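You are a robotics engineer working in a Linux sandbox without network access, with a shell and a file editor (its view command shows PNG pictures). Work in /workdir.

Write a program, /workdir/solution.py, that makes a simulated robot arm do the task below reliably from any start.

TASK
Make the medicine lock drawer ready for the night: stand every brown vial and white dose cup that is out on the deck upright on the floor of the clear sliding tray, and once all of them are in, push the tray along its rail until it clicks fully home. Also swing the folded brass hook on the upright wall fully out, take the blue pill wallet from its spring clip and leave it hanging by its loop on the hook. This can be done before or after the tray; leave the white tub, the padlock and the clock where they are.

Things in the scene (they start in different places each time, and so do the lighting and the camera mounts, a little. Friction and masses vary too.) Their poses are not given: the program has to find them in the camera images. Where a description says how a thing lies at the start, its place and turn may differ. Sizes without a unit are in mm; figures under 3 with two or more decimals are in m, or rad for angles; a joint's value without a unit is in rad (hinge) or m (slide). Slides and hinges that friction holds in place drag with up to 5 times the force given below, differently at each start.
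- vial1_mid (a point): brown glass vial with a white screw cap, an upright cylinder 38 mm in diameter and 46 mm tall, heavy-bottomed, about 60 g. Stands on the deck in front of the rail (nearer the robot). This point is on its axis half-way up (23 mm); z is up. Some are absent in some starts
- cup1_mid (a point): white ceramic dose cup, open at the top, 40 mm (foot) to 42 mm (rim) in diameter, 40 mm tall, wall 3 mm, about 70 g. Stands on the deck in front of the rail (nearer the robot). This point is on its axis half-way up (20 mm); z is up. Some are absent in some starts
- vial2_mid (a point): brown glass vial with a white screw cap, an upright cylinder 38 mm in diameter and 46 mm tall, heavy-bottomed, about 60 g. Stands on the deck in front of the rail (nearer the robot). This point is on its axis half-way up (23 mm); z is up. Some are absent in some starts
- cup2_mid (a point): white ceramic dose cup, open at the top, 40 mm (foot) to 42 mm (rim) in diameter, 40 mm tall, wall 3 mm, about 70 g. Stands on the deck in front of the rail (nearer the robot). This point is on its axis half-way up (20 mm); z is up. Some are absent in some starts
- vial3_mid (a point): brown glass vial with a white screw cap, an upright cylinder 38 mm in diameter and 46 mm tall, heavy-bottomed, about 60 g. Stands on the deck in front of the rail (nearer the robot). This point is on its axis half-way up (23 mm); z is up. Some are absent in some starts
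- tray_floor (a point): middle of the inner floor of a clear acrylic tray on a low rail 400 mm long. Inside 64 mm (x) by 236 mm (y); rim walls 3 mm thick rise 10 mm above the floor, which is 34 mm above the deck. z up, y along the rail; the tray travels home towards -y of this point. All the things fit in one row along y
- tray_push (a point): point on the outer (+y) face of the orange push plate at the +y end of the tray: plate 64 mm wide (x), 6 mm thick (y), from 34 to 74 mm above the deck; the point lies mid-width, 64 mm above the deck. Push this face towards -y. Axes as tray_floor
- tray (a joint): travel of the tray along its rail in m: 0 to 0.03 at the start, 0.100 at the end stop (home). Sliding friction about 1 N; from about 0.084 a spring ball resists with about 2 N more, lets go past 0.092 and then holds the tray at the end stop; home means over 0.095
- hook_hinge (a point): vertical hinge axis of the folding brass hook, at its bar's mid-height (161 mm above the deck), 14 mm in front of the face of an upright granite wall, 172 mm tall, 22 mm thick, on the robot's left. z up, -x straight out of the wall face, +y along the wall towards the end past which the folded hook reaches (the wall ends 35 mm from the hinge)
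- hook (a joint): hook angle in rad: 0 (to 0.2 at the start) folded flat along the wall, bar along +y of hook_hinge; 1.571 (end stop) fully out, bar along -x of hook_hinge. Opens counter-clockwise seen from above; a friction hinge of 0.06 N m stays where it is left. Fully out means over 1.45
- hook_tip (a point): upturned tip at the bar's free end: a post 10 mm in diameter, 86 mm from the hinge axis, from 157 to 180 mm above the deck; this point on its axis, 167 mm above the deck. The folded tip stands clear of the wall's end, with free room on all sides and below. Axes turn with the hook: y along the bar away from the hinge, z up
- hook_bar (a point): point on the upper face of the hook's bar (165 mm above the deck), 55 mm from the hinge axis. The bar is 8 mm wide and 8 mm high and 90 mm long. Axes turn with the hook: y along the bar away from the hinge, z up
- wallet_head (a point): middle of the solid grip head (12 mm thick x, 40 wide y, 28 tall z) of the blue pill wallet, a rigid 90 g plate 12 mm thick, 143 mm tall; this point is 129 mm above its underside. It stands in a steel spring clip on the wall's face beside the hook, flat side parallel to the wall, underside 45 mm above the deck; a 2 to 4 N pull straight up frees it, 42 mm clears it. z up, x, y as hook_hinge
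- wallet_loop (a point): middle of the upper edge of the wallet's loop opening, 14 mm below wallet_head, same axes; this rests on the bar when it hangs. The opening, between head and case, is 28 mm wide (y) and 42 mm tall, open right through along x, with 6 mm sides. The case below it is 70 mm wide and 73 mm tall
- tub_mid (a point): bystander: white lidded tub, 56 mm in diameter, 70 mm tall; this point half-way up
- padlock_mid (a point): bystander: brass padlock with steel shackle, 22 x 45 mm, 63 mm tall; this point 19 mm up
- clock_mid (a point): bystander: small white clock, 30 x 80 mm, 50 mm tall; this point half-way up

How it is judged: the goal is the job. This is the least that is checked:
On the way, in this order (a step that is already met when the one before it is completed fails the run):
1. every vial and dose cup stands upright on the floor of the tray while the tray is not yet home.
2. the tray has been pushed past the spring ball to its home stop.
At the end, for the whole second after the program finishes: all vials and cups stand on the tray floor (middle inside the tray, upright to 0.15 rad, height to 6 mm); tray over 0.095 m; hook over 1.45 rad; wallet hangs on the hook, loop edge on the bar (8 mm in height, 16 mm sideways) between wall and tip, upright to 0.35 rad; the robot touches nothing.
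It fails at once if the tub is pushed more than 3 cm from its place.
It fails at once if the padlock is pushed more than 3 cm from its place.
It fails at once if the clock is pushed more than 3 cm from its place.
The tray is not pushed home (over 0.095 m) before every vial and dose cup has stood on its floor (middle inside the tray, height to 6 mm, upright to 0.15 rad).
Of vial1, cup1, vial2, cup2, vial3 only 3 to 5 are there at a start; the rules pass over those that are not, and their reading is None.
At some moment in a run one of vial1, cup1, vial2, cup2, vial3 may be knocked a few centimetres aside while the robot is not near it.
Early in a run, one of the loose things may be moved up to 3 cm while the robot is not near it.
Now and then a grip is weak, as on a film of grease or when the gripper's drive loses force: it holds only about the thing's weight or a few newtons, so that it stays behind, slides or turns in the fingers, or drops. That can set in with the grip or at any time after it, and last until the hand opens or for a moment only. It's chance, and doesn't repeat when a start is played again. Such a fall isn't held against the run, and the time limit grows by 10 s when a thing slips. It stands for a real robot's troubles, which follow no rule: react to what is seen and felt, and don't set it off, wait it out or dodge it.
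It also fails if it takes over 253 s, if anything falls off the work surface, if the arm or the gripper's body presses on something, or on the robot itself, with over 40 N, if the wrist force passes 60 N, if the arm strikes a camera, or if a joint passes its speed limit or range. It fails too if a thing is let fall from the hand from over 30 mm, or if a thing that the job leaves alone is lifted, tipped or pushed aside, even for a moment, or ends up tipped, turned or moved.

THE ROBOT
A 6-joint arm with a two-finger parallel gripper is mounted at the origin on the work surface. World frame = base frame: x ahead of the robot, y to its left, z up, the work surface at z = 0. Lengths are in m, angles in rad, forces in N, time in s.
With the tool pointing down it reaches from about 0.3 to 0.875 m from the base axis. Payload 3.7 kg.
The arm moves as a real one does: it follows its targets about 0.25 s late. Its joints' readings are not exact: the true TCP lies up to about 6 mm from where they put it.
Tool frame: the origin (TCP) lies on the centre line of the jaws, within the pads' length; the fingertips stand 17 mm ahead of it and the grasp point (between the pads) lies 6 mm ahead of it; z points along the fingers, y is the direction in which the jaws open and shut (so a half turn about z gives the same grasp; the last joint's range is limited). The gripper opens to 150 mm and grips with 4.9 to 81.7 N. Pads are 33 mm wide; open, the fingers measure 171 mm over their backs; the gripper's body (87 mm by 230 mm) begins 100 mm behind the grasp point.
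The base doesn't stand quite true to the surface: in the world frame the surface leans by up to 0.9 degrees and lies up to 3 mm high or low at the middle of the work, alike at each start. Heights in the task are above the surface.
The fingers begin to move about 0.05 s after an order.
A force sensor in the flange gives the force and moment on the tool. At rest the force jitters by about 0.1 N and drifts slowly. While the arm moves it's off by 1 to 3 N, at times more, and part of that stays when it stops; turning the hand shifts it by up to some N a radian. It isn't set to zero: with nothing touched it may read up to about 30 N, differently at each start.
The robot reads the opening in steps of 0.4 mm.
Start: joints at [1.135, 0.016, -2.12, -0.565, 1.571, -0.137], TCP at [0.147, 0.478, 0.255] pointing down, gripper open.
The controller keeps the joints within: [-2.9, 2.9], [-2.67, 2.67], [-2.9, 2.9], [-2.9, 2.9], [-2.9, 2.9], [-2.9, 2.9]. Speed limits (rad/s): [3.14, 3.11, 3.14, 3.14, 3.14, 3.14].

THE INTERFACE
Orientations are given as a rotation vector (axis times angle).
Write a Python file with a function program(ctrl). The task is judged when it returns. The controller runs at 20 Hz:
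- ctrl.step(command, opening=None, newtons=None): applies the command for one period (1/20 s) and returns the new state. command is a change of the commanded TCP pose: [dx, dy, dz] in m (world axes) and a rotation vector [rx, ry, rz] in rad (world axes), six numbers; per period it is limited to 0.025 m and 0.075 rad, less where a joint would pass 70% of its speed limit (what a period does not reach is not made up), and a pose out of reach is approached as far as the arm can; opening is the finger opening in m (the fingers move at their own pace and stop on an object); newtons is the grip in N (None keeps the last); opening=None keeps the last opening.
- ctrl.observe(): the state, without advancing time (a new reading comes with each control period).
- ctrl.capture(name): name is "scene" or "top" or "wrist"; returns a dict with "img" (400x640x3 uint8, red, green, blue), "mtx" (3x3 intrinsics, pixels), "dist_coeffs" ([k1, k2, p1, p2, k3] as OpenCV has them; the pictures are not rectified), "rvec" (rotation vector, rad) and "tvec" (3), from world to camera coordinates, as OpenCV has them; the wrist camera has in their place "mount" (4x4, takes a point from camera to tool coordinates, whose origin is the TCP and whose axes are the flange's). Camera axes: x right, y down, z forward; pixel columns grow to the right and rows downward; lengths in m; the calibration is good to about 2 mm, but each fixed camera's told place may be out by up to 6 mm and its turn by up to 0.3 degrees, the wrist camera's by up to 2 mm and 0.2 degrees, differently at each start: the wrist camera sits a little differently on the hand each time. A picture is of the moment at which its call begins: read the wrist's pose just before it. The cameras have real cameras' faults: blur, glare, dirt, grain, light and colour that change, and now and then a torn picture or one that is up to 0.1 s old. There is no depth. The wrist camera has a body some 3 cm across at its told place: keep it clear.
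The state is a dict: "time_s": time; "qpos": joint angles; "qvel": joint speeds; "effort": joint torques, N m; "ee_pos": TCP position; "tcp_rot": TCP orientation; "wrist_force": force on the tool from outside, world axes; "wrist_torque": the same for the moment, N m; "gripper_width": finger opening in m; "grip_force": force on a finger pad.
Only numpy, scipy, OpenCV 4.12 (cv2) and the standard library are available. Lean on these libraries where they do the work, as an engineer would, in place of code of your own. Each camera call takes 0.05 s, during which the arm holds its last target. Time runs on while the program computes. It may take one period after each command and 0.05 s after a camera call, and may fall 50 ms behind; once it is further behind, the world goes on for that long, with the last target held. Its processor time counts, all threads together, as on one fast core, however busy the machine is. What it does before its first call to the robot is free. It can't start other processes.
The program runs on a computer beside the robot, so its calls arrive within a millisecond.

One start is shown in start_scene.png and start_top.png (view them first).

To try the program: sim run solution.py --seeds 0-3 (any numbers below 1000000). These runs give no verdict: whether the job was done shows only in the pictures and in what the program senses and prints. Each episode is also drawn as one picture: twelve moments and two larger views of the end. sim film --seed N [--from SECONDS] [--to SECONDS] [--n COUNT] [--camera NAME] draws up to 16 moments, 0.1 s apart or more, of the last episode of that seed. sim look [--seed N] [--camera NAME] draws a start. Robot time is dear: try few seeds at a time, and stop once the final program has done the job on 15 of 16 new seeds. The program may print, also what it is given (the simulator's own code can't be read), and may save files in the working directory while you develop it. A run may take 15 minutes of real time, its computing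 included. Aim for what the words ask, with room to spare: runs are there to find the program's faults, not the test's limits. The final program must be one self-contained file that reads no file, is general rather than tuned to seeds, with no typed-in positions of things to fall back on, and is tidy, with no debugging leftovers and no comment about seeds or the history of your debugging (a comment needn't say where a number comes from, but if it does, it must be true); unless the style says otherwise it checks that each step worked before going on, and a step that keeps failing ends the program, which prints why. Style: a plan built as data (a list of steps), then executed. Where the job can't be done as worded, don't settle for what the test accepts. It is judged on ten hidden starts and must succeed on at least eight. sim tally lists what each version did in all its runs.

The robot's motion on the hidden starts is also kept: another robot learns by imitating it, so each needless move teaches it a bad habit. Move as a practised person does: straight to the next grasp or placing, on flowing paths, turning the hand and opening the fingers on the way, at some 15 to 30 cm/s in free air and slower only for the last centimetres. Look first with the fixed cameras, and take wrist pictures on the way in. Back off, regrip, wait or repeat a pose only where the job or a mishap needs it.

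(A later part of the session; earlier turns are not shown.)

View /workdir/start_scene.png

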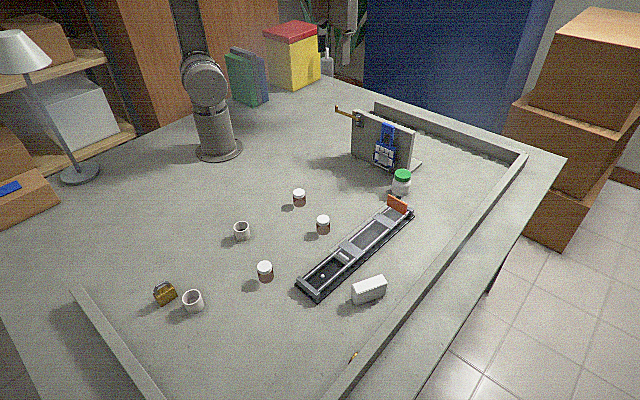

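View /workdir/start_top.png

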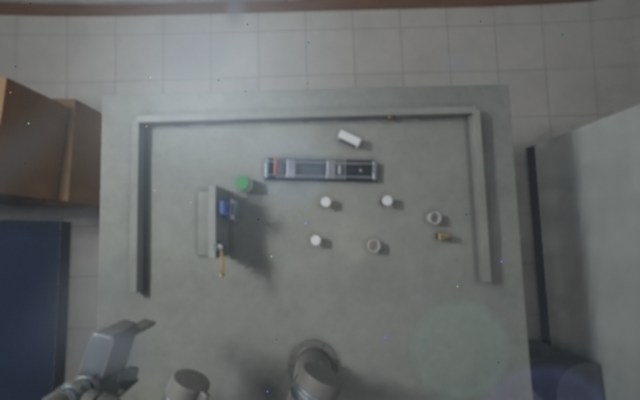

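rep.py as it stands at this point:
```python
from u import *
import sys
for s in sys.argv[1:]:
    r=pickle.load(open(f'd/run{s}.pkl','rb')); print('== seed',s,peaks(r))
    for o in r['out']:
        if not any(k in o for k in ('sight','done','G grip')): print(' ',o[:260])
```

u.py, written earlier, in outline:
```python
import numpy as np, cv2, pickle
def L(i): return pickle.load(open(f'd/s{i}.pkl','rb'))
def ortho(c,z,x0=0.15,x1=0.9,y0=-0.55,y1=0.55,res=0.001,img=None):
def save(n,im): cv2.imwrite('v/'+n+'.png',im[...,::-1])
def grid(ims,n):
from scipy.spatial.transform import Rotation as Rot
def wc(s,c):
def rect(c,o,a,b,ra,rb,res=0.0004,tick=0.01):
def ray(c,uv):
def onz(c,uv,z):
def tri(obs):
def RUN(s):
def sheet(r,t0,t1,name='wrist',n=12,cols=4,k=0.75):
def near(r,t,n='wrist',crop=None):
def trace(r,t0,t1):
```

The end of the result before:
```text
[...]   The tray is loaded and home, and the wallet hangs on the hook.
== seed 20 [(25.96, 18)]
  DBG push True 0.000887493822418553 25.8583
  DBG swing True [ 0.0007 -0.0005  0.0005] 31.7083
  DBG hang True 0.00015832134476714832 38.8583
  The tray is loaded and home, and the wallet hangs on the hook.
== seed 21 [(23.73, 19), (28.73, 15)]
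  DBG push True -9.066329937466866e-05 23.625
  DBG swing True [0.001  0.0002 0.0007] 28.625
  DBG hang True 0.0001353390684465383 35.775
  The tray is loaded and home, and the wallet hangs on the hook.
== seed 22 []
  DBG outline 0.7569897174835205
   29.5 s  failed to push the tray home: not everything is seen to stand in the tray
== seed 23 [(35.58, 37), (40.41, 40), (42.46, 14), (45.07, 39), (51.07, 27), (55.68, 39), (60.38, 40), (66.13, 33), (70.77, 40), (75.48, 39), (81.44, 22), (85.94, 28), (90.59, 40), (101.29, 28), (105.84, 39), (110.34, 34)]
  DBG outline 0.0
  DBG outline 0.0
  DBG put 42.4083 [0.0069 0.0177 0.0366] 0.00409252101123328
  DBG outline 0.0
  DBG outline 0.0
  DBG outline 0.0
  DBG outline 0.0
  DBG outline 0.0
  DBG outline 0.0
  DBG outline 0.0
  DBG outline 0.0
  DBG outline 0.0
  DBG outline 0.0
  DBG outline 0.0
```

```bash
cd /workdir; for s in 15 17 22 23; do cp d/run$s.pkl d/runF$s.pkl; done; python3 rep.py 15 22 17; python3 rep.py 23 | head -32; python3 -c "
from u import *
a,b,c,d=RUN(15),RUN(22),RUN(23),RUN(17)
z=(200,130,2)
print(*[o for o in b['out'] if 'sight 3' in o or 'grip' in o],sep='\n')
save('a',grid([near(a,15.5),near(a,24,'scene',z),near(a,27.5),near(a,31,'scene',z),near(a,33.5),near(a,37.2),near(b,29.5,'scene',z),near(b,31.3),near(b,34),near(c,26,'scene',z),near(c,30,'scene',z),near(d,28.3,'scene',z)],3))"
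```

View /workdir/v/a.png

```text
== seed 15 [(38.18, 25)]
  DBG survey [ 0.5484 -0.1271  0.034   0.0088] 0.07546278662143048 [0.4143 0.2758 0.161  1.5108] [('vial', array([ 0.3816, -0.2606,  0.    ]), 0.97), ('cup', array([ 0.4407, -0.1641,  0.    ]), 0.88), ('cup', array([0.4357, 0.1779, 0.    ]), 0.86), ('vial', arra
    4.7 s  failed to stand a cup in the tray: the cup slipped from the fingers
  DBG put 10.7583 [ 0.0004 -0.091   0.0336] -0.00023357185468984853
   14.5 s  failed to stand a vial in the tray: the vial slipped from the fingers
  DBG row 18.2083 cup 1 -2 0.80
  DBG put 19.9083 [ 0.0004 -0.0457  0.0337] -0.00020578261412436405
  DBG row 23.3583 cup 0 -1 0.79 vial 1 -4 0.89
  DBG put 25.1583 [0.0004 0.0465 0.0339] -9.363664310250985e-05
  a vial has moved by 83 mm
   28.6 s  failed to stand a vial in the tray: the vial does not stand where it did
  DBG news 0.40373278 [ 0.4973 -0.1404  0.025 ]
   38.2 s  failed to stand a vial in the tray: the fingers met something on the way down to the vial
== seed 22 []
  DBG survey [ 0.6851  0.0427  0.034  -0.0048] 0.09261845167181126 [0.3863 0.3713 0.161  1.7343] [('vial', array([ 0.5122, -0.1405,  0.    ]), 0.95), ('vial', array([ 0.4577, -0.2542,  0.    ]), 0.94), ('vial', array([ 0.4208, -0.024 ,  0.    ]), 0.92), ('cup', 
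  DBG put 8.275 [ 0.0008 -0.0909  0.0336] -0.00027675473507711434
  DBG row 13.625 vial -2 0 0.81
  DBG put 15.525 [ 0.0006 -0.0451  0.0336] -0.0002933229984832253
  DBG row 20.375 vial -1 -0 0.83 vial -1 -0 0.85
  DBG put 22.275 [0.0004 0.047  0.0337] -0.00017231038150553046
  DBG row 26.825 vial -1 0 0.81 vial -1 -2 0.84 vial -2 -1 0.85
  DBG put 28.525 [0.0003 0.0934 0.0337] -0.0001863834512383089
  DBG row 29.475 vial -1 0 0.74 vial -1 -1 0.77 vial -2 -5 0.21 cup -1 -2 0.28
  DBG outline 0.7569897174835205
   29.5 s  failed to push the tray home: not everything is seen to stand in the tray
   32.2 s  failed to stand a vial in the tray: the fingers missed the vial
== seed 17 [(33.51, 19), (38.91, 12)]
  DBG survey [ 0.5232 -0.1703  0.034  -0.0846] 0.07214235124562625 [0.4117 0.3235 0.161  1.653 ] [('vial', array([ 0.4134, -0.187 ,  0.    ]), 0.89), ('vial', array([ 0.4281, -0.0137,  0.    ]), 0.88), ('vial', array([ 0.4427, -0.1253,  0.    ]), 0.87), ('cup', 
  DBG put 8.0 [ 0.0007 -0.0912  0.0338] -7.999617277919258e-05
  DBG row 12.0 vial -0 1 0.66
  DBG put 13.75 [ 0.0004 -0.0454  0.0337] -0.00016606334705820958
   16.9 s  failed to stand a vial in the tray: the vial slipped from the fingers
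  DBG row 20.3 vial 2 -1 0.71 cup 2 -1 0.65
  DBG put 22.1 [0.0005 0.0469 0.0338] -0.00010879762659571357
  DBG row 25.4083 vial 1 0 0.55 cup 1 0 0.52 vial -1 -1 0.64
  DBG put 27.3083 [0.0007 0.0929 0.0338] -9.859667118543303e-05
  DBG row 28.2583 vial -3 2 0.34 cup 0 -2 0.21 vial -1 -1 0.54 vial 4 1 0.29
  DBG outline 0.13951701384324294
   28.3 s  failed to push the tray home: not everything is seen to stand in the tray
  DBG row 30.7083 vial -3 2 0.33 cup 0 -3 0.22 vial -1 -1 0.76 vial 4 -3 0.34
  DBG push True 0.00018110536132016908 33.3583
  DBG swing True [0.001  0.0001 0.0006] 38.8083
  DBG hook 39.3083 1.5696 0.9447587013244629
  DBG wallet 42.0583 0.012059 [-0.0082 -0.1209  0.0283] [-1.3081 -1.1296  1.6856]
  DBG hang True 0.00016170544249538565 45.9583
  DBG hung (array([0.4193, 0.2749, 0.193 , 1.6202]), 0.9098351796468099) [0.4178 0.2741 0.193  1.6362]
  DBG row 46.7083 vial 1 4 0.85 cup -9 4 0.74 vial -1 3 0.88 vial 0 2 0.79
  a cup in the tray has moved by 10 mm
  The tray is loaded and home, and the wallet hangs on the hook.
== seed 23 [(35.58, 37), (40.41, 40), (42.46, 14), (45.07, 39), (51.07, 27), (55.68, 39), (60.38, 40), (66.13, 33), (70.77, 40), (75.48, 39), (81.44, 22), (85.94, 28), (90.59, 40), (101.29, 28), (105.84, 39), (110.34, 34)]
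  DBG survey [ 0.6663 -0.1762  0.034  -0.1034] 0.08847609618650548 [0.5011 0.3643 0.161  1.5059] [('vial', array([ 0.522 , -0.2497,  0.    ]), 0.96), ('vial', array([0.5818, 0.0557, 0.    ]), 0.96), ('vial', array([ 0.5357, -0.04  ,  0.    ]), 0.94), ('cup', arr
    5.5 s  failed to stand a cup in the tray: the cup slipped from the fingers
  DBG put 11.2417 [ 0.0008 -0.091   0.0336] -0.00025291021209067344
  DBG row 16.9333 cup 0 -0 0.85
  DBG put 18.7833 [ 0.0073 -0.0351  0.0325] -0.00045802958642446323
  DBG row 23.4833 cup 1 -1 0.80 cup 1 0 0.77
  DBG put 25.2833 [0.0069 0.0227 0.0326] -0.0002524816480590636
  DBG row 29.8833 cup 1 -1 0.70 cup 2 -1 0.61 vial 1 -1 0.83
  DBG put 31.7333 [0.0072 0.07   0.0326] -0.00023935873610317349
   32.1 s  failed to stand a vial in the tray: the tray has no gap left
  DBG row 35.9333 cup 1 0 0.67 vial -1 -4 0.00 vial -3 -4 0.00
  DBG outline 0.0
  DBG put 37.6333 [ 0.0066 -0.0337  0.0328] 0.00017861276522466996
  DBG row 40.7583 cup 1 0 0.64 cup 1 -1 0.57 vial -1 -4 0.00
  DBG outline 0.0
  DBG put 42.4083 [0.0069 0.0177 0.0366] 0.00409252101123328
  DBG row 45.4167 cup 1 -0 0.60 cup 1 -2 0.54 vial 5 -2 0.65
  DBG put 47.2167 [0.0063 0.0647 0.0327] 0.0002480427973771959
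   47.6 s  failed to stand a vial in the tray: the tray has no gap left
  DBG row 51.4167 cup 0 -2 0.67 vial -2 -5 0.00 vial -4 -4 0.00
  DBG outline 0.0
  DBG put 52.9667 [ 0.0066 -0.0316  0.0329] 0.00014372565581824426
  DBG row 56.0333 cup 1 -1 0.60 cup 1 -2 0.56 vial 1 -6 0.00
  DBG outline 0.0
  DBG put 57.6833 [0.0066 0.0181 0.0327] 0.0002317176625857703
  DBG row 60.7333 cup 1 -2 0.57 cup 1 -0 0.56 vial 3 -4 0.49
  DBG put 62.3833 [0.0068 0.0685 0.0327] 0.00022358492375397498
   62.7 s  failed to stand a vial in the tray: the tray has no gap left
  DBG row 66.4833 cup 2 -3 0.62 vial -2 -5 0.00 vial 3 -5 0.00
  DBG outline 0.0
  DBG put 68.0333 [ 0.0066 -0.0305  0.0328] 0.0001451614345630986
DBG sight 3.12 n52 [512.9838   8.2454   0.       0.    ] 0.96 v0.24 [512.9838   9.3654] False [0.3877 0.0374 0.1391]
DBG sight 3.27 n40 [427.2414 -27.5599   0.       0.    ] 0.98 v0.22 [420.7614 -24.0399] False [0.4037 0.008  0.128 ]
DBG sight 3.27 n52 [512.6518   8.1382   0.       0.    ] 0.96 v0.22 [512.6518   9.6582] False [0.4037 0.008  0.128 ]
DBG sight 3.42 n40 [427.0082 -27.6151   0.       0.    ] 0.91 v0.13 [425.3282 -24.4151] False [ 0.4141 -0.0124  0.1199]
DBG sight 3.42 n52 [512.7008   7.7717   0.       0.    ] 0.98 v0.13 [512.3808   9.7717] False [ 0.4141 -0.0124  0.1199]
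DBG sight 3.58 n40 [427.2987 -28.0421   0.       0.    ] 0.87 v0.05 [426.0187 -25.7221] False [ 0.4201 -0.0204  0.1171]
DBG sight 3.73 n40 [426.4332 -28.1593   0.       0.    ] 0.87 v0.03 [426.7532 -27.2793] True [ 0.4241 -0.023   0.1165]
DBG sight 3.88 n40 [427.1791 -28.1194   0.       0.    ] 0.85 v0.02 [426.6991 -27.6394] True [ 0.4261 -0.0249  0.115 ]
DBG grip 4.925 0.037733 [ 0.4281 -0.0278  0.0339] [ 0.4272 -0.0282  0.    ]
DBG grip 11.925 0.037733 [ 0.4502 -0.2488  0.0339] [ 0.4497 -0.249   0.    ]
DBG grip 18.875 0.037733 [ 0.516  -0.1448  0.0338] [ 0.5152 -0.1452  0.    ]
DBG grip 25.525 0.041623 [0.5132 0.0085 0.0339] [0.5123 0.008  0.    ]
DBG sight 30.12 n40 [603.9384  95.3501   0.       0.    ] 0.77 v0.01 [595.6184  92.1501] False [0.6918 0.1486 0.1153]
DBG sight 30.73 n40 [592.2886  87.1558   0.       0.    ] 0.75 v0.22 [597.5686  93.4758] False [0.6281 0.1079 0.1154]
DBG sight 30.88 n40 [597.4778  89.1069   0.       0.    ] 0.61 v0.11 [597.8778  90.6269] True [0.6078 0.0985 0.1157]
DBG sight 31.02 n40 [596.4655  88.4956   0.       0.    ] 0.62 v0.03 [598.2255  90.0156] True [0.6012 0.0943 0.1147]
DBG sight 31.18 n40 [596.2702  88.4891   0.       0.    ] 0.62 v0.08 [597.1502  89.2891] True [0.6003 0.0921 0.1071]
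DBG sight 31.32 n40 [596.6317  88.8648   0.       0.    ] 0.61 v0.14 [596.6317  88.8648] True [0.599  0.0908 0.0887]
DBG sight 33.17 n40 [601.285   87.7019   0.       0.    ] 0.60 v0.06 [596.645   88.8219] False [0.5985 0.0893 0.1111]
DBG sight 33.33 n40 [601.2757  87.527    0.       0.    ] 0.59 v0.01 [601.2757  87.847 ] False [0.5976 0.0895 0.1139]
DBG sight 33.48 n40 [601.3082  87.3596   0.       0.    ] 0.57 v0.02 [601.3082  87.6796] True [0.5987 0.0896 0.115 ]
DBG sight 33.62 n40 [600.7731  87.254    0.       0.    ] 0.55 v0.01 [601.2531  87.574 ] True [0.6011 0.0897 0.1163]
DBG sight 33.77 n40 [600.2277  87.1707   0.       0.    ] 0.55 v0.00 [601.1077  87.4907] True [0.6017 0.0897 0.1163]
DBG sight 33.92 n40 [599.2344  87.1047   0.       0.    ] 0.54 v0.00 [600.9144  87.4247] True [0.6018 0.0897 0.1163]
DBG sight 34.08 n40 [598.0344  86.6247   0.       0.    ] 0.53 v0.00 [600.9144  87.4247] True [0.6018 0.0895 0.1163]
DBG sight 34.23 n40 [597.7144  85.9047   0.       0.    ] 0.53 v0.00 [600.9144  87.4247] True [0.6018 0.0892 0.1163]
DBG sight 34.38 n40 [595.3144  85.9047   0.       0.    ] 0.58 v0.00 [600.9144  87.4247] True [0.6019 0.0891 0.1163]
DBG sight 34.52 n40 [593.6272  85.3804   0.       0.    ] 0.58 v0.02 [600.7472  87.3804] True [0.6018 0.089  0.1149]
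DBG sight 34.67 n40 [592.9251  85.341    0.       0.    ] 0.56 v0.09 [600.6051  87.341 ] True [0.6022 0.089  0.1057]
```

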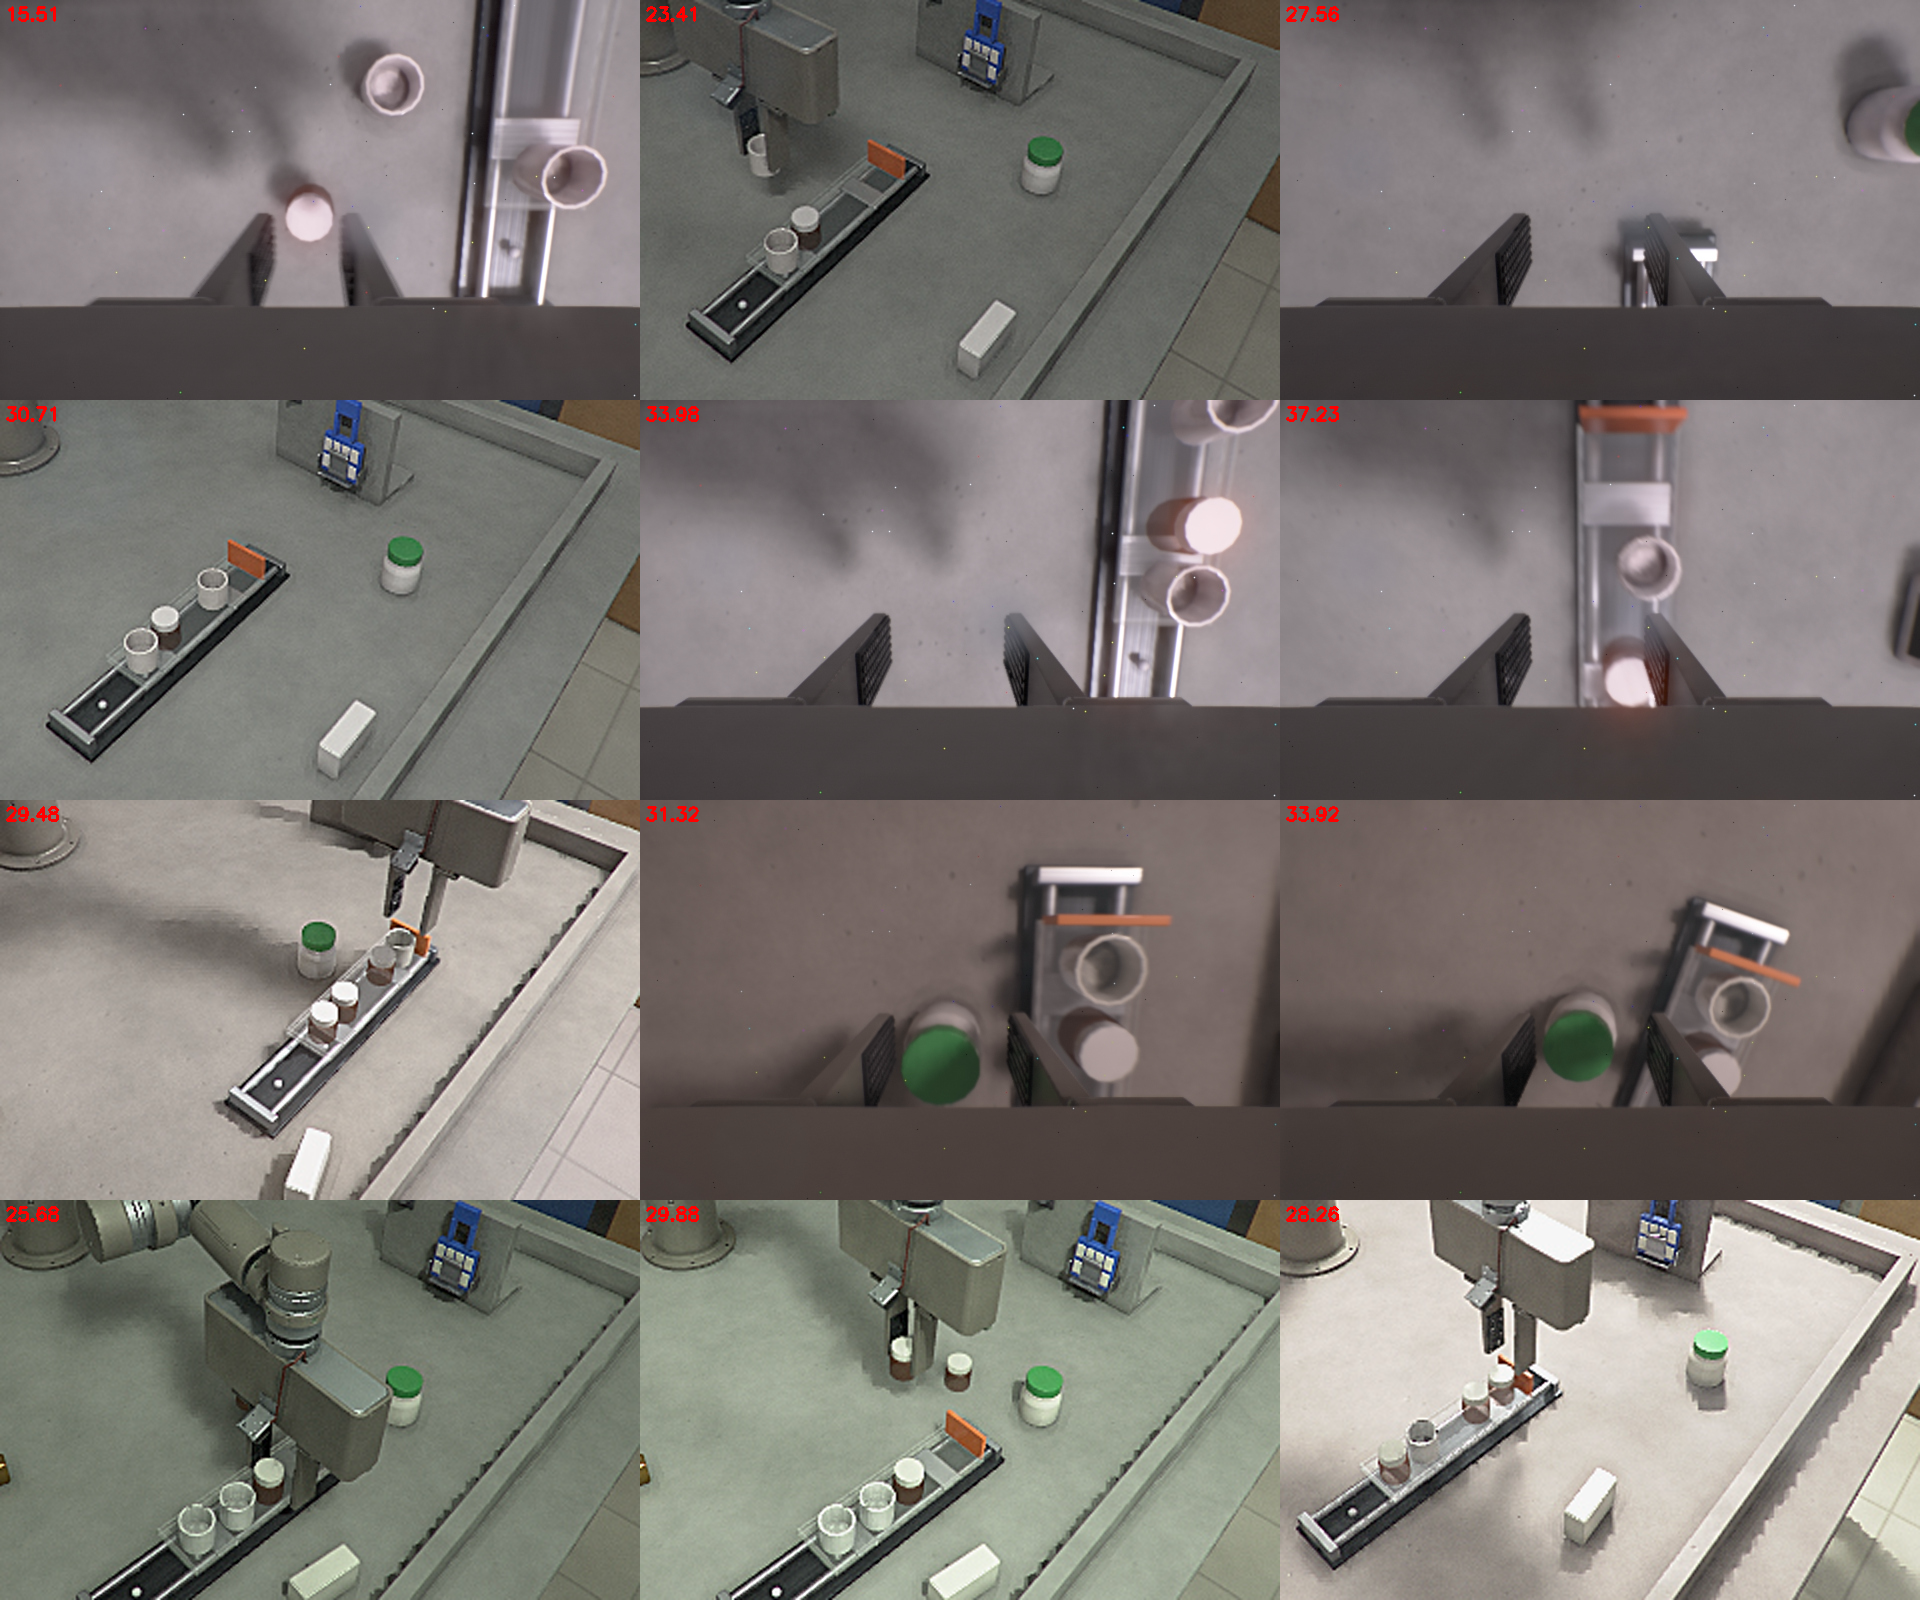

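```bash
cd /workdir; python3 -c "
from u import *
print([o for o in RUN(15)['out'] if 'survey' in o])
r=RUN(23);print([o for o in r['out'] if 'survey' in o])
P=r['steps'][0][0]['ee_pos'].copy()
for st,c,op in r['steps']:
    P=P+c[:3]
    if 12.8<st['time_s']<16.6: print('%.2f'%st['time_s'],(st['ee_pos']*1e3).round(1),((st['ee_pos']-P)*1e3).round(1),st['qpos'].round(2),st['qvel'].round(2),np.linalg.norm(c[:3]).round(4),np.linalg.norm(c[3:]).round(3))
for s,t in ((15,4.7),(15,14.5),(17,16.9),(23,5.5)):
    print(s); trace(RUN(s),t-0.65,t+0.05)
"
```

```text
["DBG survey [ 0.5484 -0.1271  0.034   0.0088] 0.07546278662143048 [0.4143 0.2758 0.161  1.5108] [('vial', array([ 0.3816, -0.2606,  0.    ]), 0.97), ('cup', array([ 0.4407, -0.1641,  0.    ]), 0.88), ('cup', array([0.4357, 0.1779, 0.    ]), 0.86), ('vial', array([0.458 , 0.1481, 0.    ]), 0.68)] [-0.0004  0.0022  0.0017]", '  0.0 s  done: survey the deck']
["DBG survey [ 0.6663 -0.1762  0.034  -0.1034] 0.08847609618650548 [0.5011 0.3643 0.161  1.5059] [('vial', array([ 0.522 , -0.2497,  0.    ]), 0.96), ('vial', array([0.5818, 0.0557, 0.    ]), 0.96), ('vial', array([ 0.5357, -0.04  ,  0.    ]), 0.94), ('cup', array([ 0.4483, -0.417 ,  0.    ]), 0.9), ('cup', array([ 0.4498, -0.0734,  0.    ]), 0.88)] [0.0002 0.0002 0.0011]", '  0.0 s  done: survey the deck']
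12.83 [ 540.5 -353.4  119.7] [51.1 34.1  1. ] [-0.68  0.55 -1.89 -0.88  1.56 -2.49] [-0.34 -0.15 -0.29 -0.15  0.   -0.84] 0.0135 0.032
12.93 [ 521.  -366.9  120. ] [48.6 33.7  1.1] [-0.72  0.54 -1.92 -0.89  1.56 -2.58] [-0.37 -0.14 -0.28 -0.14 -0.   -0.92] 0.0214 0.05
12.98 [ 511.5 -373.3  120.1] [47.1 35.2  1. ] [-0.73  0.53 -1.93 -0.9   1.56 -2.63] [-0.34 -0.13 -0.25 -0.12  0.   -0.83] 0.0113 0.025
13.08 [ 492.7 -386.8  120.3] [38.4 31.6  1.1] [-0.77  0.52 -1.96 -0.91  1.56 -2.72] [-0.37 -0.1  -0.19 -0.09 -0.   -0.88] 0.0142 0.032
13.13 [ 484.1 -393.4  120.3] [32.1 26.6  1.1] [-0.79  0.52 -1.96 -0.92  1.56 -2.76] [-0.32 -0.08 -0.14 -0.07 -0.   -0.74] 0.0028 0.007
13.23 [ 470.6 -404.5  120.6] [19.6 16.   1.4] [-0.82  0.51 -1.97 -0.92  1.56 -2.83] [-0.22 -0.04 -0.08 -0.04 -0.01 -0.52] 0.0011 0.002
13.28 [ 466.  -408.4  120.7] [15.2 12.2  1.5] [-0.83  0.51 -1.98 -0.92  1.56 -2.85] [-0.15 -0.03 -0.05 -0.03 -0.02 -0.38] 0.0002 0.0
13.38 [ 460.8 -412.6  120.7] [11.4  9.1  1.5] [-0.84  0.51 -1.98 -0.92  1.56 -2.88] [-0.06 -0.01 -0.03 -0.02 -0.01 -0.18] 0.0018 0.0
13.43 [ 459.4 -413.6  120.7] [11.5  9.2  1.4] [-0.84  0.51 -1.98 -0.93  1.56 -2.88] [-0.04 -0.   -0.02 -0.02 -0.01 -0.13] 0.0018 0.0
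13.53 [ 457.5 -414.7  120.2] [10.4  8.8  2. ] [-0.84  0.51 -1.98 -0.93  1.56 -2.89] [-0.03  0.   -0.02 -0.01 -0.01 -0.06] 0.0015 0.0
13.58 [ 456.8 -415.2  120.1] [9.2 8.  4.1] [-0.84  0.51 -1.99 -0.93  1.56 -2.89] [-0.02 -0.   -0.02 -0.02 -0.01 -0.04] 0.0023 0.0
13.68 [ 455.8 -416.1  120. ] [ 7.8  6.9 13.1] [-0.84  0.51 -1.99 -0.93  1.56 -2.9 ] [-0.01  0.01 -0.01 -0.05 -0.01 -0.01] 0.0091 0.0
13.73 [ 455.6 -416.5  119.7] [ 7.6  6.6 19.4] [-0.84  0.51 -1.99 -0.93  1.56 -2.9 ] [-0.01  0.04 -0.02 -0.08 -0.   -0.01] 0.0066 0.0
13.83 [ 455.9 -417.2  115.4] [ 7.9  6.1 29.9] [-0.85  0.52 -1.99 -0.95  1.55 -2.9 ] [-0.    0.17 -0.05 -0.2  -0.   -0.  ] 0.0149 0.0
13.88 [ 455.6 -417.   111. ] [ 7.6  6.4 32.9] [-0.85  0.53 -1.99 -0.96  1.55 -2.9 ] [ 0.    0.2  -0.06 -0.23 -0.   -0.  ] 0.0075 0.0
13.98 [ 455.5 -417.1   99.3] [ 7.6  6.5 36.3] [-0.85  0.55 -2.   -0.99  1.55 -2.9 ] [-0.    0.29 -0.08 -0.34  0.    0.  ] 0.015 0.0
14.03 [ 455.2 -416.9   92.4] [ 7.3  6.8 36.8] [-0.85  0.57 -2.01 -1.01  1.55 -2.9 ] [ 0.    0.29 -0.07 -0.33 -0.   -0.  ] 0.0074 0.0
14.13 [ 455.3 -417.1   78.4] [ 7.4  6.7 34.8] [-0.85  0.6  -2.01 -1.05  1.55 -2.9 ] [-0.    0.34 -0.07 -0.39 -0.   -0.  ] 0.0121 0.0
14.18 [ 455. -417.   71.] [ 7.1  6.9 31.3] [-0.85  0.61 -2.02 -1.07  1.55 -2.9 ] [-0.    0.32 -0.06 -0.35  0.   -0.  ] 0.0039 0.0
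14.23 [ 455.  -417.    64.1] [ 7.1  7.  26.7] [-0.85  0.63 -2.02 -1.08  1.55 -2.9 ] [-0.    0.32 -0.05 -0.38 -0.   -0.  ] 0.0023 0.0
14.28 [ 455.  -417.1   57.5] [ 7.1  6.9 21. ] [-0.85  0.65 -2.02 -1.1   1.55 -2.9 ] [-0.    0.31 -0.04 -0.34 -0.   -0.  ] 0.001 0.0
14.33 [ 454.7 -417.    51.2] [ 6.8  7.  15. ] [-0.85  0.66 -2.02 -1.12  1.55 -2.9 ] [-0.    0.26 -0.04 -0.27  0.    0.  ] 0.0002 0.0
14.38 [ 454.5 -416.8   46.1] [6.6 7.2 9.9] [-0.85  0.67 -2.02 -1.13  1.55 -2.9 ] [-0.    0.2  -0.02 -0.21  0.   -0.  ] 0.0 0.0
14.43 [ 454.4 -416.7   42.5] [6.5 7.2 6.2] [-0.85  0.68 -2.02 -1.14  1.55 -2.9 ] [-0.    0.14 -0.01 -0.16  0.   -0.  ] 0.0 0.0
14.48 [ 454.4 -416.9   40.3] [6.5 7.1 4.1] [-0.85  0.69 -2.03 -1.15  1.55 -2.9 ] [-0.    0.09 -0.01 -0.11  0.   -0.  ] 0.0 0.0
14.53 [ 454.6 -417.1   39.2] [6.7 6.8 2.9] [-0.85  0.69 -2.03 -1.15  1.55 -2.9 ] [-0.    0.05 -0.   -0.08  0.   -0.  ] 0.0 0.0
14.58 [ 454.8 -417.4   38.7] [6.9 6.6 2.4] [-0.85  0.69 -2.03 -1.15  1.55 -2.9 ] [ 0.    0.03 -0.   -0.05 -0.   -0.  ] 0.0 0.0
14.63 [ 455.  -417.6   38.4] [7.1 6.3 2.1] [-0.85  0.69 -2.03 -1.16  1.55 -2.9 ] [-0.    0.02 -0.   -0.03 -0.   -0.  ] 0.0 0.0
14.68 [ 455.1 -417.8   38.2] [7.2 6.2 2. ] [-0.85  0.69 -2.03 -1.16  1.55 -2.9 ] [-0.    0.01 -0.   -0.02 -0.   -0.  ] 0.0 0.0
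14.73 [ 455.1 -417.8   38.1] [7.2 6.2 1.8] [-0.85  0.69 -2.03 -1.16  1.55 -2.9 ] [ 0.    0.01 -0.   -0.01  0.   -0.  ] 0.0 0.0
14.78 [ 455.1 -417.8   37.9] [7.2 6.2 1.6] [-0.85  0.69 -2.03 -1.16  1.55 -2.9 ] [-0.    0.01 -0.   -0.01  0.    0.  ] 0.0 0.0
14.83 [ 455.  -417.8   37.7] [7.1 6.2 1.4] [-0.85  0.69 -2.03 -1.16  1.55 -2.9 ] [-0.    0.01 -0.   -0.01 -0.    0.  ] 0.0 0.0
14.88 [ 455.  -417.7   37.5] [7.1 6.2 1.2] [-0.85  0.7  -2.03 -1.16  1.55 -2.9 ] [ 0.  0. -0. -0. -0. -0.] 0.0 0.0
14.93 [ 455.  -417.7   37.3] [7.1 6.3 1.1] [-0.85  0.7  -2.03 -1.16  1.55 -2.9 ] [ 0.  0. -0. -0. -0.  0.] 0.0 0.0
14.98 [ 454.9 -417.7   37.2] [7.  6.3 1. ] [-0.85  0.7  -2.03 -1.16  1.55 -2.9 ] [ 0.  0. -0. -0. -0. -0.] 0.0 0.0
15.03 [ 454.9 -417.6   37.1] [7.  6.3 0.8] [-0.85  0.7  -2.03 -1.16  1.55 -2.9 ] [-0.    0.01  0.    0.   -0.    0.  ] 0.0 0.0
15.08 [ 454.9 -417.6   37. ] [7.  6.3 0.8] [-0.85  0.7  -2.03 -1.16  1.55 -2.9 ] [-0.  0. -0. -0. -0. -0.] 0.0 0.0
15.13 [ 454.9 -417.6   37. ] [7.  6.3 0.7] [-0.85  0.7  -2.03 -1.16  1.55 -2.9 ] [-0.  0.  0.  0. -0. -0.] 0.0 0.0
15.18 [ 454.8 -417.7   36.9] [6.9 6.3 0.7] [-0.85  0.7  -2.03 -1.16  1.55 -2.9 ] [ 0.  0.  0. -0. -0.  0.] 0.0 0.0
15.23 [ 454.8 -417.7   36.9] [6.9 6.3 0.7] [-0.85  0.7  -2.03 -1.16  1.55 -2.9 ] [ 0. -0. -0.  0.  0.  0.] 0.0 0.0
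15.28 [ 454.8 -417.7   36.9] [6.9 6.3 0.6] [-0.85  0.7  -2.03 -1.16  1.55 -2.9 ] [-0.  0. -0. -0.  0. -0.] 0.0 0.0
15.33 [ 454.8 -417.7   36.9] [6.9 6.3 0.7] [-0.85  0.7  -2.03 -1.16  1.55 -2.9 ] [ 0.  0.  0. -0. -0. -0.] 0.0 0.0
15.38 [ 454.8 -417.7   36.9] [6.9 6.3 0.5] [-0.85  0.7  -2.03 -1.16  1.55 -2.9 ] [-0. -0. -0. -0. -0.  0.] 0.0002 0.0
15.43 [ 454.8 -417.7   36.9] [ 6.9  6.3 -0.7] [-0.85  0.7  -2.03 -1.16  1.55 -2.9 ] [-0. -0. -0. -0.  0.  0.] 0.0012 0.0
15.48 [ 454.8 -417.7   36.9] [ 6.9  6.2 -3.7] [-0.85  0.7  -2.03 -1.16  1.55 -2.9 ] [-0. -0. -0.  0.  0. -0.] 0.0029 0.0
15.53 [ 454.8 -417.7   36.9] [ 6.9  6.2 -8.7] [-0.85  0.7  -2.03 -1.16  1.55 -2.9 ] [ 0. -0.  0.  0.  0. -0.] 0.005 0.0
15.58 [ 454.7 -417.5   37. ] [  6.8   6.2 -15.6] [-0.85  0.7  -2.03 -1.16  1.55 -2.9 ] [-0.   -0.03 -0.    0.07  0.    0.  ] 0.0071 0.0
15.63 [ 454.3 -417.    37.8] [  6.3   6.6 -23.7] [-0.85  0.69 -2.03 -1.15  1.55 -2.9 ] [-0.   -0.1  -0.    0.14 -0.   -0.  ] 0.0088 0.0
15.68 [ 453.8 -416.6   40. ] [  5.9   6.9 -31.2] [-0.85  0.69 -2.03 -1.14  1.55 -2.9 ] [-0.   -0.18 -0.    0.21  0.    0.  ] 0.0098 0.0
15.73 [ 453.5 -416.2   44.1] [  5.5   7.2 -37.1] [-0.85  0.68 -2.03 -1.13  1.55 -2.9 ] [ 0.   -0.26  0.02  0.29  0.   -0.  ] 0.01 0.0
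15.78 [ 453.5 -416.2   50.2] [  5.5   7.  -41.1] [-0.85  0.66 -2.02 -1.12  1.55 -2.9 ] [-0.   -0.32  0.05  0.35  0.    0.  ] 0.01 0.0
15.83 [ 453.8 -416.5   57.7] [  5.8   6.6 -43.5] [-0.85  0.64 -2.02 -1.1   1.55 -2.9 ] [-0.   -0.37  0.06  0.41 -0.    0.  ] 0.01 0.0
15.88 [ 454.  -416.7   66.2] [  6.    6.2 -44.5] [-0.85  0.62 -2.02 -1.08  1.55 -2.9 ] [-0.   -0.4   0.07  0.46 -0.    0.  ] 0.0095 0.0
15.93 [ 454.2 -417.    75.2] [  5.7   5.4 -43.7] [-0.85  0.6  -2.01 -1.05  1.55 -2.9 ] [ 0.   -0.42  0.09  0.49  0.    0.  ] 0.0082 0.001
15.98 [ 454.3 -417.1   84.6] [  4.    3.5 -40.5] [-0.85  0.58 -2.01 -1.03  1.55 -2.9 ] [-0.   -0.42  0.1   0.5  -0.    0.  ] 0.0067 0.005
16.03 [ 454.5 -417.3   94. ] [  0.4  -0.1 -35.3] [-0.85  0.56 -2.   -1.    1.55 -2.9 ] [ 0.   -0.4   0.12  0.49 -0.    0.03] 0.0065 0.01
16.08 [ 454.9 -417.2  103. ] [ -4.9  -5.4 -28.3] [-0.85  0.54 -2.   -0.98  1.55 -2.9 ] [ 0.02 -0.37  0.12  0.46  0.    0.08] 0.0082 0.016
16.13 [ 456.  -416.5  111.1] [-11.6 -11.9 -20.8] [-0.84  0.53 -1.99 -0.96  1.55 -2.89] [ 0.06 -0.31  0.12  0.4  -0.    0.16] 0.0106 0.021
16.18 [ 458.2 -414.7  117.9] [-18.7 -18.7 -13.9] [-0.84  0.51 -1.99 -0.94  1.55 -2.88] [ 0.12 -0.24  0.11  0.33  0.    0.28] 0.0126 0.026
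16.23 [ 461.5 -411.7  123.2] [-25.2 -24.8  -8.5] [-0.83  0.5  -1.98 -0.92  1.55 -2.86] [ 0.18 -0.16  0.11  0.27  0.    0.43] 0.0134 0.027
16.28 [ 466.4 -407.2  126.8] [-30.2 -29.5  -4.8] [-0.82  0.5  -1.98 -0.91  1.55 -2.84] [ 0.25 -0.1   0.11  0.21  0.    0.56] 0.0135 0.027
16.33 [ 472.6 -401.4  129.1] [-34.  -32.8  -2.4] [-0.81  0.49 -1.97 -0.9   1.55 -2.8 ] [ 0.3  -0.04  0.12  0.17  0.    0.68] 0.0135 0.027
16.38 [ 479.9 -394.4  130.4] [-36.5 -35.   -0.9] [-0.79  0.49 -1.96 -0.89  1.55 -2.77] [0.35 0.01 0.12 0.15 0.   0.77] 0.0135 0.027
16.43 [ 488.1 -386.7  131.5] [-38.2 -36.4   0.3] [-0.77  0.49 -1.96 -0.89  1.55 -2.73] [0.38 0.02 0.14 0.12 0.   0.84] 0.0135 0.027
16.48 [ 497.1 -378.6  132.5] [-39.1 -37.5   1.5] [-0.75  0.49 -1.95 -0.88  1.55 -2.68] [ 0.4   0.05  0.16  0.12 -0.    0.88] 0.0135 0.027
16.53 [ 506.5 -370.1  133. ] [-39.7 -38.2   2.1] [-0.73  0.5  -1.94 -0.87  1.55 -2.64] [ 0.41  0.07  0.18  0.12 -0.    0.91] 0.0135 0.027
16.58 [ 516.  -361.3  133.2] [-40.1 -38.6   2.5] [-0.71  0.5  -1.93 -0.87  1.55 -2.59] [ 0.41  0.09  0.2   0.12 -0.    0.93] 0.0135 0.027
15
4.06 [436.3 178.   30.1] [0. 0. 0.] [0. 0. 0.] 46.7 0.0
4.11 [436.3 178.   29.9] [0. 0. 0.] [-1.7 -0.4  4.4] 41.6 13.9
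4.16 [436.5 178.1  29.9] [0. 0. 0.] [-1.9 -0.9  5.8] 41.6 13.9
4.21 [436.5 178.1  29.9] [0.  0.  0.2] [-2.5 -0.7  7.6] 41.6 13.9
4.26 [436.6 178.1  29.9] [0.  0.  1.2] [-2.6 -0.8  7.5] 41.6 13.9
4.31 [436.5 178.1  29.8] [0.  0.  2.9] [ 0.1  0.2 -1. ] 40.5 7.0
4.36 [436.4 178.1  29.7] [0.  0.1 5. ] [ 0.5 -0.1  0.1] 40.5 5.4
4.41 [435.9 177.9  29.5] [0.  0.1 7.1] [ 0.7 -0.4 -0.3] 40.5 5.3
4.46 [434.9 177.7  30.1] [0.  0.1 8.8] [ 0.3 -0.  -1.6] 40.5 5.2
4.51 [434.2 177.5  32.3] [0.  0.1 9.8] [-0.  -0.4 -2.2] 40.8 5.2
4.56 [433.8 177.4  36.3] [ 0.   0.1 10. ] [ 0.4 -0.2 -2.9] 40.8 5.2
4.61 [433.9 177.4  42.1] [ 0.   0.1 10. ] [-0.1 -0.  -2.1] 40.8 5.2
4.66 [434.2 177.5  49.2] [ 0.   0.1 10. ] [ 0.6 -0.1 -2.4] 40.8 5.2
4.71 [434.7 177.6  57.5] [0.  0.1 9.5] [ 0.7  0.3 -1.7] 28.8 0.0
15
13.86 [ 381.5 -262.5   35.9] [0. 0. 0.] [0. 0. 0.] 37.7 14.0
13.91 [ 381.6 -262.6   35.9] [0.  0.  0.2] [-0.6  0.6  1.8] 37.7 14.0
13.96 [ 381.6 -262.6   35.9] [0.  0.  1.2] [-0.6  0.9  3.7] 37.7 14.0
14.01 [ 381.7 -262.6   35.9] [0.  0.  2.9] [ 0.5 -0.4 -2.2] 37.7 14.0
14.06 [ 381.6 -262.6   35.8] [0.  0.1 5. ] [ 0.7 -0.6 -2.2] 37.7 4.0
14.11 [ 381.1 -262.2   35.7] [0.  0.1 7.1] [ 0.7 -0.7 -3.5] 37.7 3.3
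14.16 [ 380.4 -261.5   36.3] [0.  0.1 8.8] [ 1.  -0.6 -4.7] 37.7 3.2
14.21 [ 379.8 -260.9   38.4] [0.  0.1 9.8] [ 0.6 -1.  -4.8] 37.7 3.2
14.26 [ 379.4 -260.6   42.4] [ 0.   0.1 10. ] [ 0.8 -0.7 -4.8] 37.7 3.2
14.31 [ 379.4 -260.6   48.1] [ 0.   0.1 10. ] [ 1.1 -0.9 -4.6] 37.7 3.2
14.36 [ 379.6 -260.8   55.3] [ 0.   0.1 10. ] [ 1.6 -0.2 -4.5] 37.7 3.2
14.41 [ 379.9 -261.1   63.5] [0.  0.1 9.5] [ 1.1 -0.7 -4.5] 37.3 2.8
14.46 [ 380.2 -261.3   72.5] [0.6 0.4 8.2] [ 0.2 -0.3 -3.6] 21.0 0.0
14.51 [ 380.5 -261.6   81.9] [-0.3 -0.  -9.9] [ 0.5 -0.5 -3.5] 7.4 0.0
17
16.25 [ 413.8 -188.    35. ] [0. 0. 0.] [0. 0. 0.] 46.7 0.0
16.30 [ 413.7 -188.    34.8] [0. 0. 0.] [ 0.3 -0.2 -0.1] 38.1 0.0
16.35 [ 413.9 -188.1   34.8] [0. 0. 0.] [-0.3  0.9  3.3] 37.7 14.0
16.40 [ 413.9 -188.2   34.8] [0.  0.  0.2] [-0.6  0.7  5.7] 37.7 14.0
16.45 [ 414.  -188.2   34.8] [0.  0.  1.2] [-1.   1.1  7. ] 37.7 14.0
16.50 [ 414.  -188.2   34.8] [0.  0.  2.9] [-0.8  0.9  6.8] 37.7 14.0
16.55 [ 413.9 -188.2   34.7] [0.  0.1 5. ] [ 0.2 -0.1  0.4] 37.7 3.3
16.60 [ 413.4 -187.8   34.5] [0.  0.1 7.1] [ 0.2 -0.3 -0.3] 37.7 1.9
16.65 [ 412.6 -187.3   35.2] [0.  0.1 8.8] [ 0.5 -0.4 -1.2] 37.7 1.8
16.70 [ 411.9 -186.9   37.4] [0.  0.1 9.8] [ 0.1 -0.  -1.4] 37.7 1.8
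16.75 [ 411.5 -186.6   41.4] [ 0.   0.1 10. ] [-0.1 -0.2 -1.4] 37.7 1.8
16.80 [ 411.5 -186.6   47.1] [ 0.   0.1 10. ] [-0.2 -0.3 -1.3] 37.7 1.8
16.85 [ 411.7 -186.7   54.2] [ 0.   0.1 10. ] [ 0.1 -0.6 -1.7] 37.7 1.8
16.90 [ 412.  -186.9   62.4] [0.  0.1 9.5] [ 0.8  0.1 -1.8] 37.3 1.5
16.95 [ 412.4 -187.2   71.4] [0.6 0.4 8.2] [ 0.3  0.3 -0.8] 22.6 0.0
23
4.89 [451.2 -78.   33.3] [0. 0. 0.] [0. 0. 0.] 41.6 14.0
4.94 [451.4 -78.   33.3] [0. 0. 0.] [ 0.4 -0.2  1.2] 41.6 14.0
4.99 [451.5 -77.9  33.3] [0.  0.  0.2] [0.  0.2 2.9] 41.6 13.9
5.04 [451.5 -77.9  33.3] [0.  0.  1.2] [-0.6  0.1  4.5] 41.6 13.9
5.09 [451.5 -77.9  33.1] [0.  0.  2.9] [ 1.8  0.1 -2.2] 42.0 5.1
5.14 [451.4 -77.8  33.1] [0.  0.1 5. ] [ 2.  -0.3 -2.2] 42.0 3.6
5.19 [450.8 -77.6  32.9] [0.  0.1 7.1] [ 2.4 -0.1 -3.8] 42.0 3.5
5.24 [449.9 -77.3  33.6] [0.  0.1 8.8] [ 1.7 -0.4 -4.2] 42.0 3.4
5.29 [449.2 -77.   35.8] [0.  0.1 9.8] [ 1.4  0.3 -4.5] 40.8 3.4
5.34 [448.8 -76.8  39.8] [ 0.   0.1 10. ] [ 2.   0.2 -4.5] 40.8 3.4
5.39 [448.9 -76.7  45.5] [ 0.   0.1 10. ] [ 1.6 -0.2 -5.2] 40.8 3.5
5.44 [449.1 -76.7  52.6] [ 0.   0.1 10. ] [ 1.8 -0.7 -4.8] 40.8 3.4
5.49 [449.6 -76.7  60.9] [0.  0.1 9.5] [ 1.7 -0.1 -4.3] 29.6 0.0
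5.54 [450.  -76.8  69.8] [-0.2  0.1 -9.9] [ 1.9  0.4 -3.9] 12.4 0.0
```

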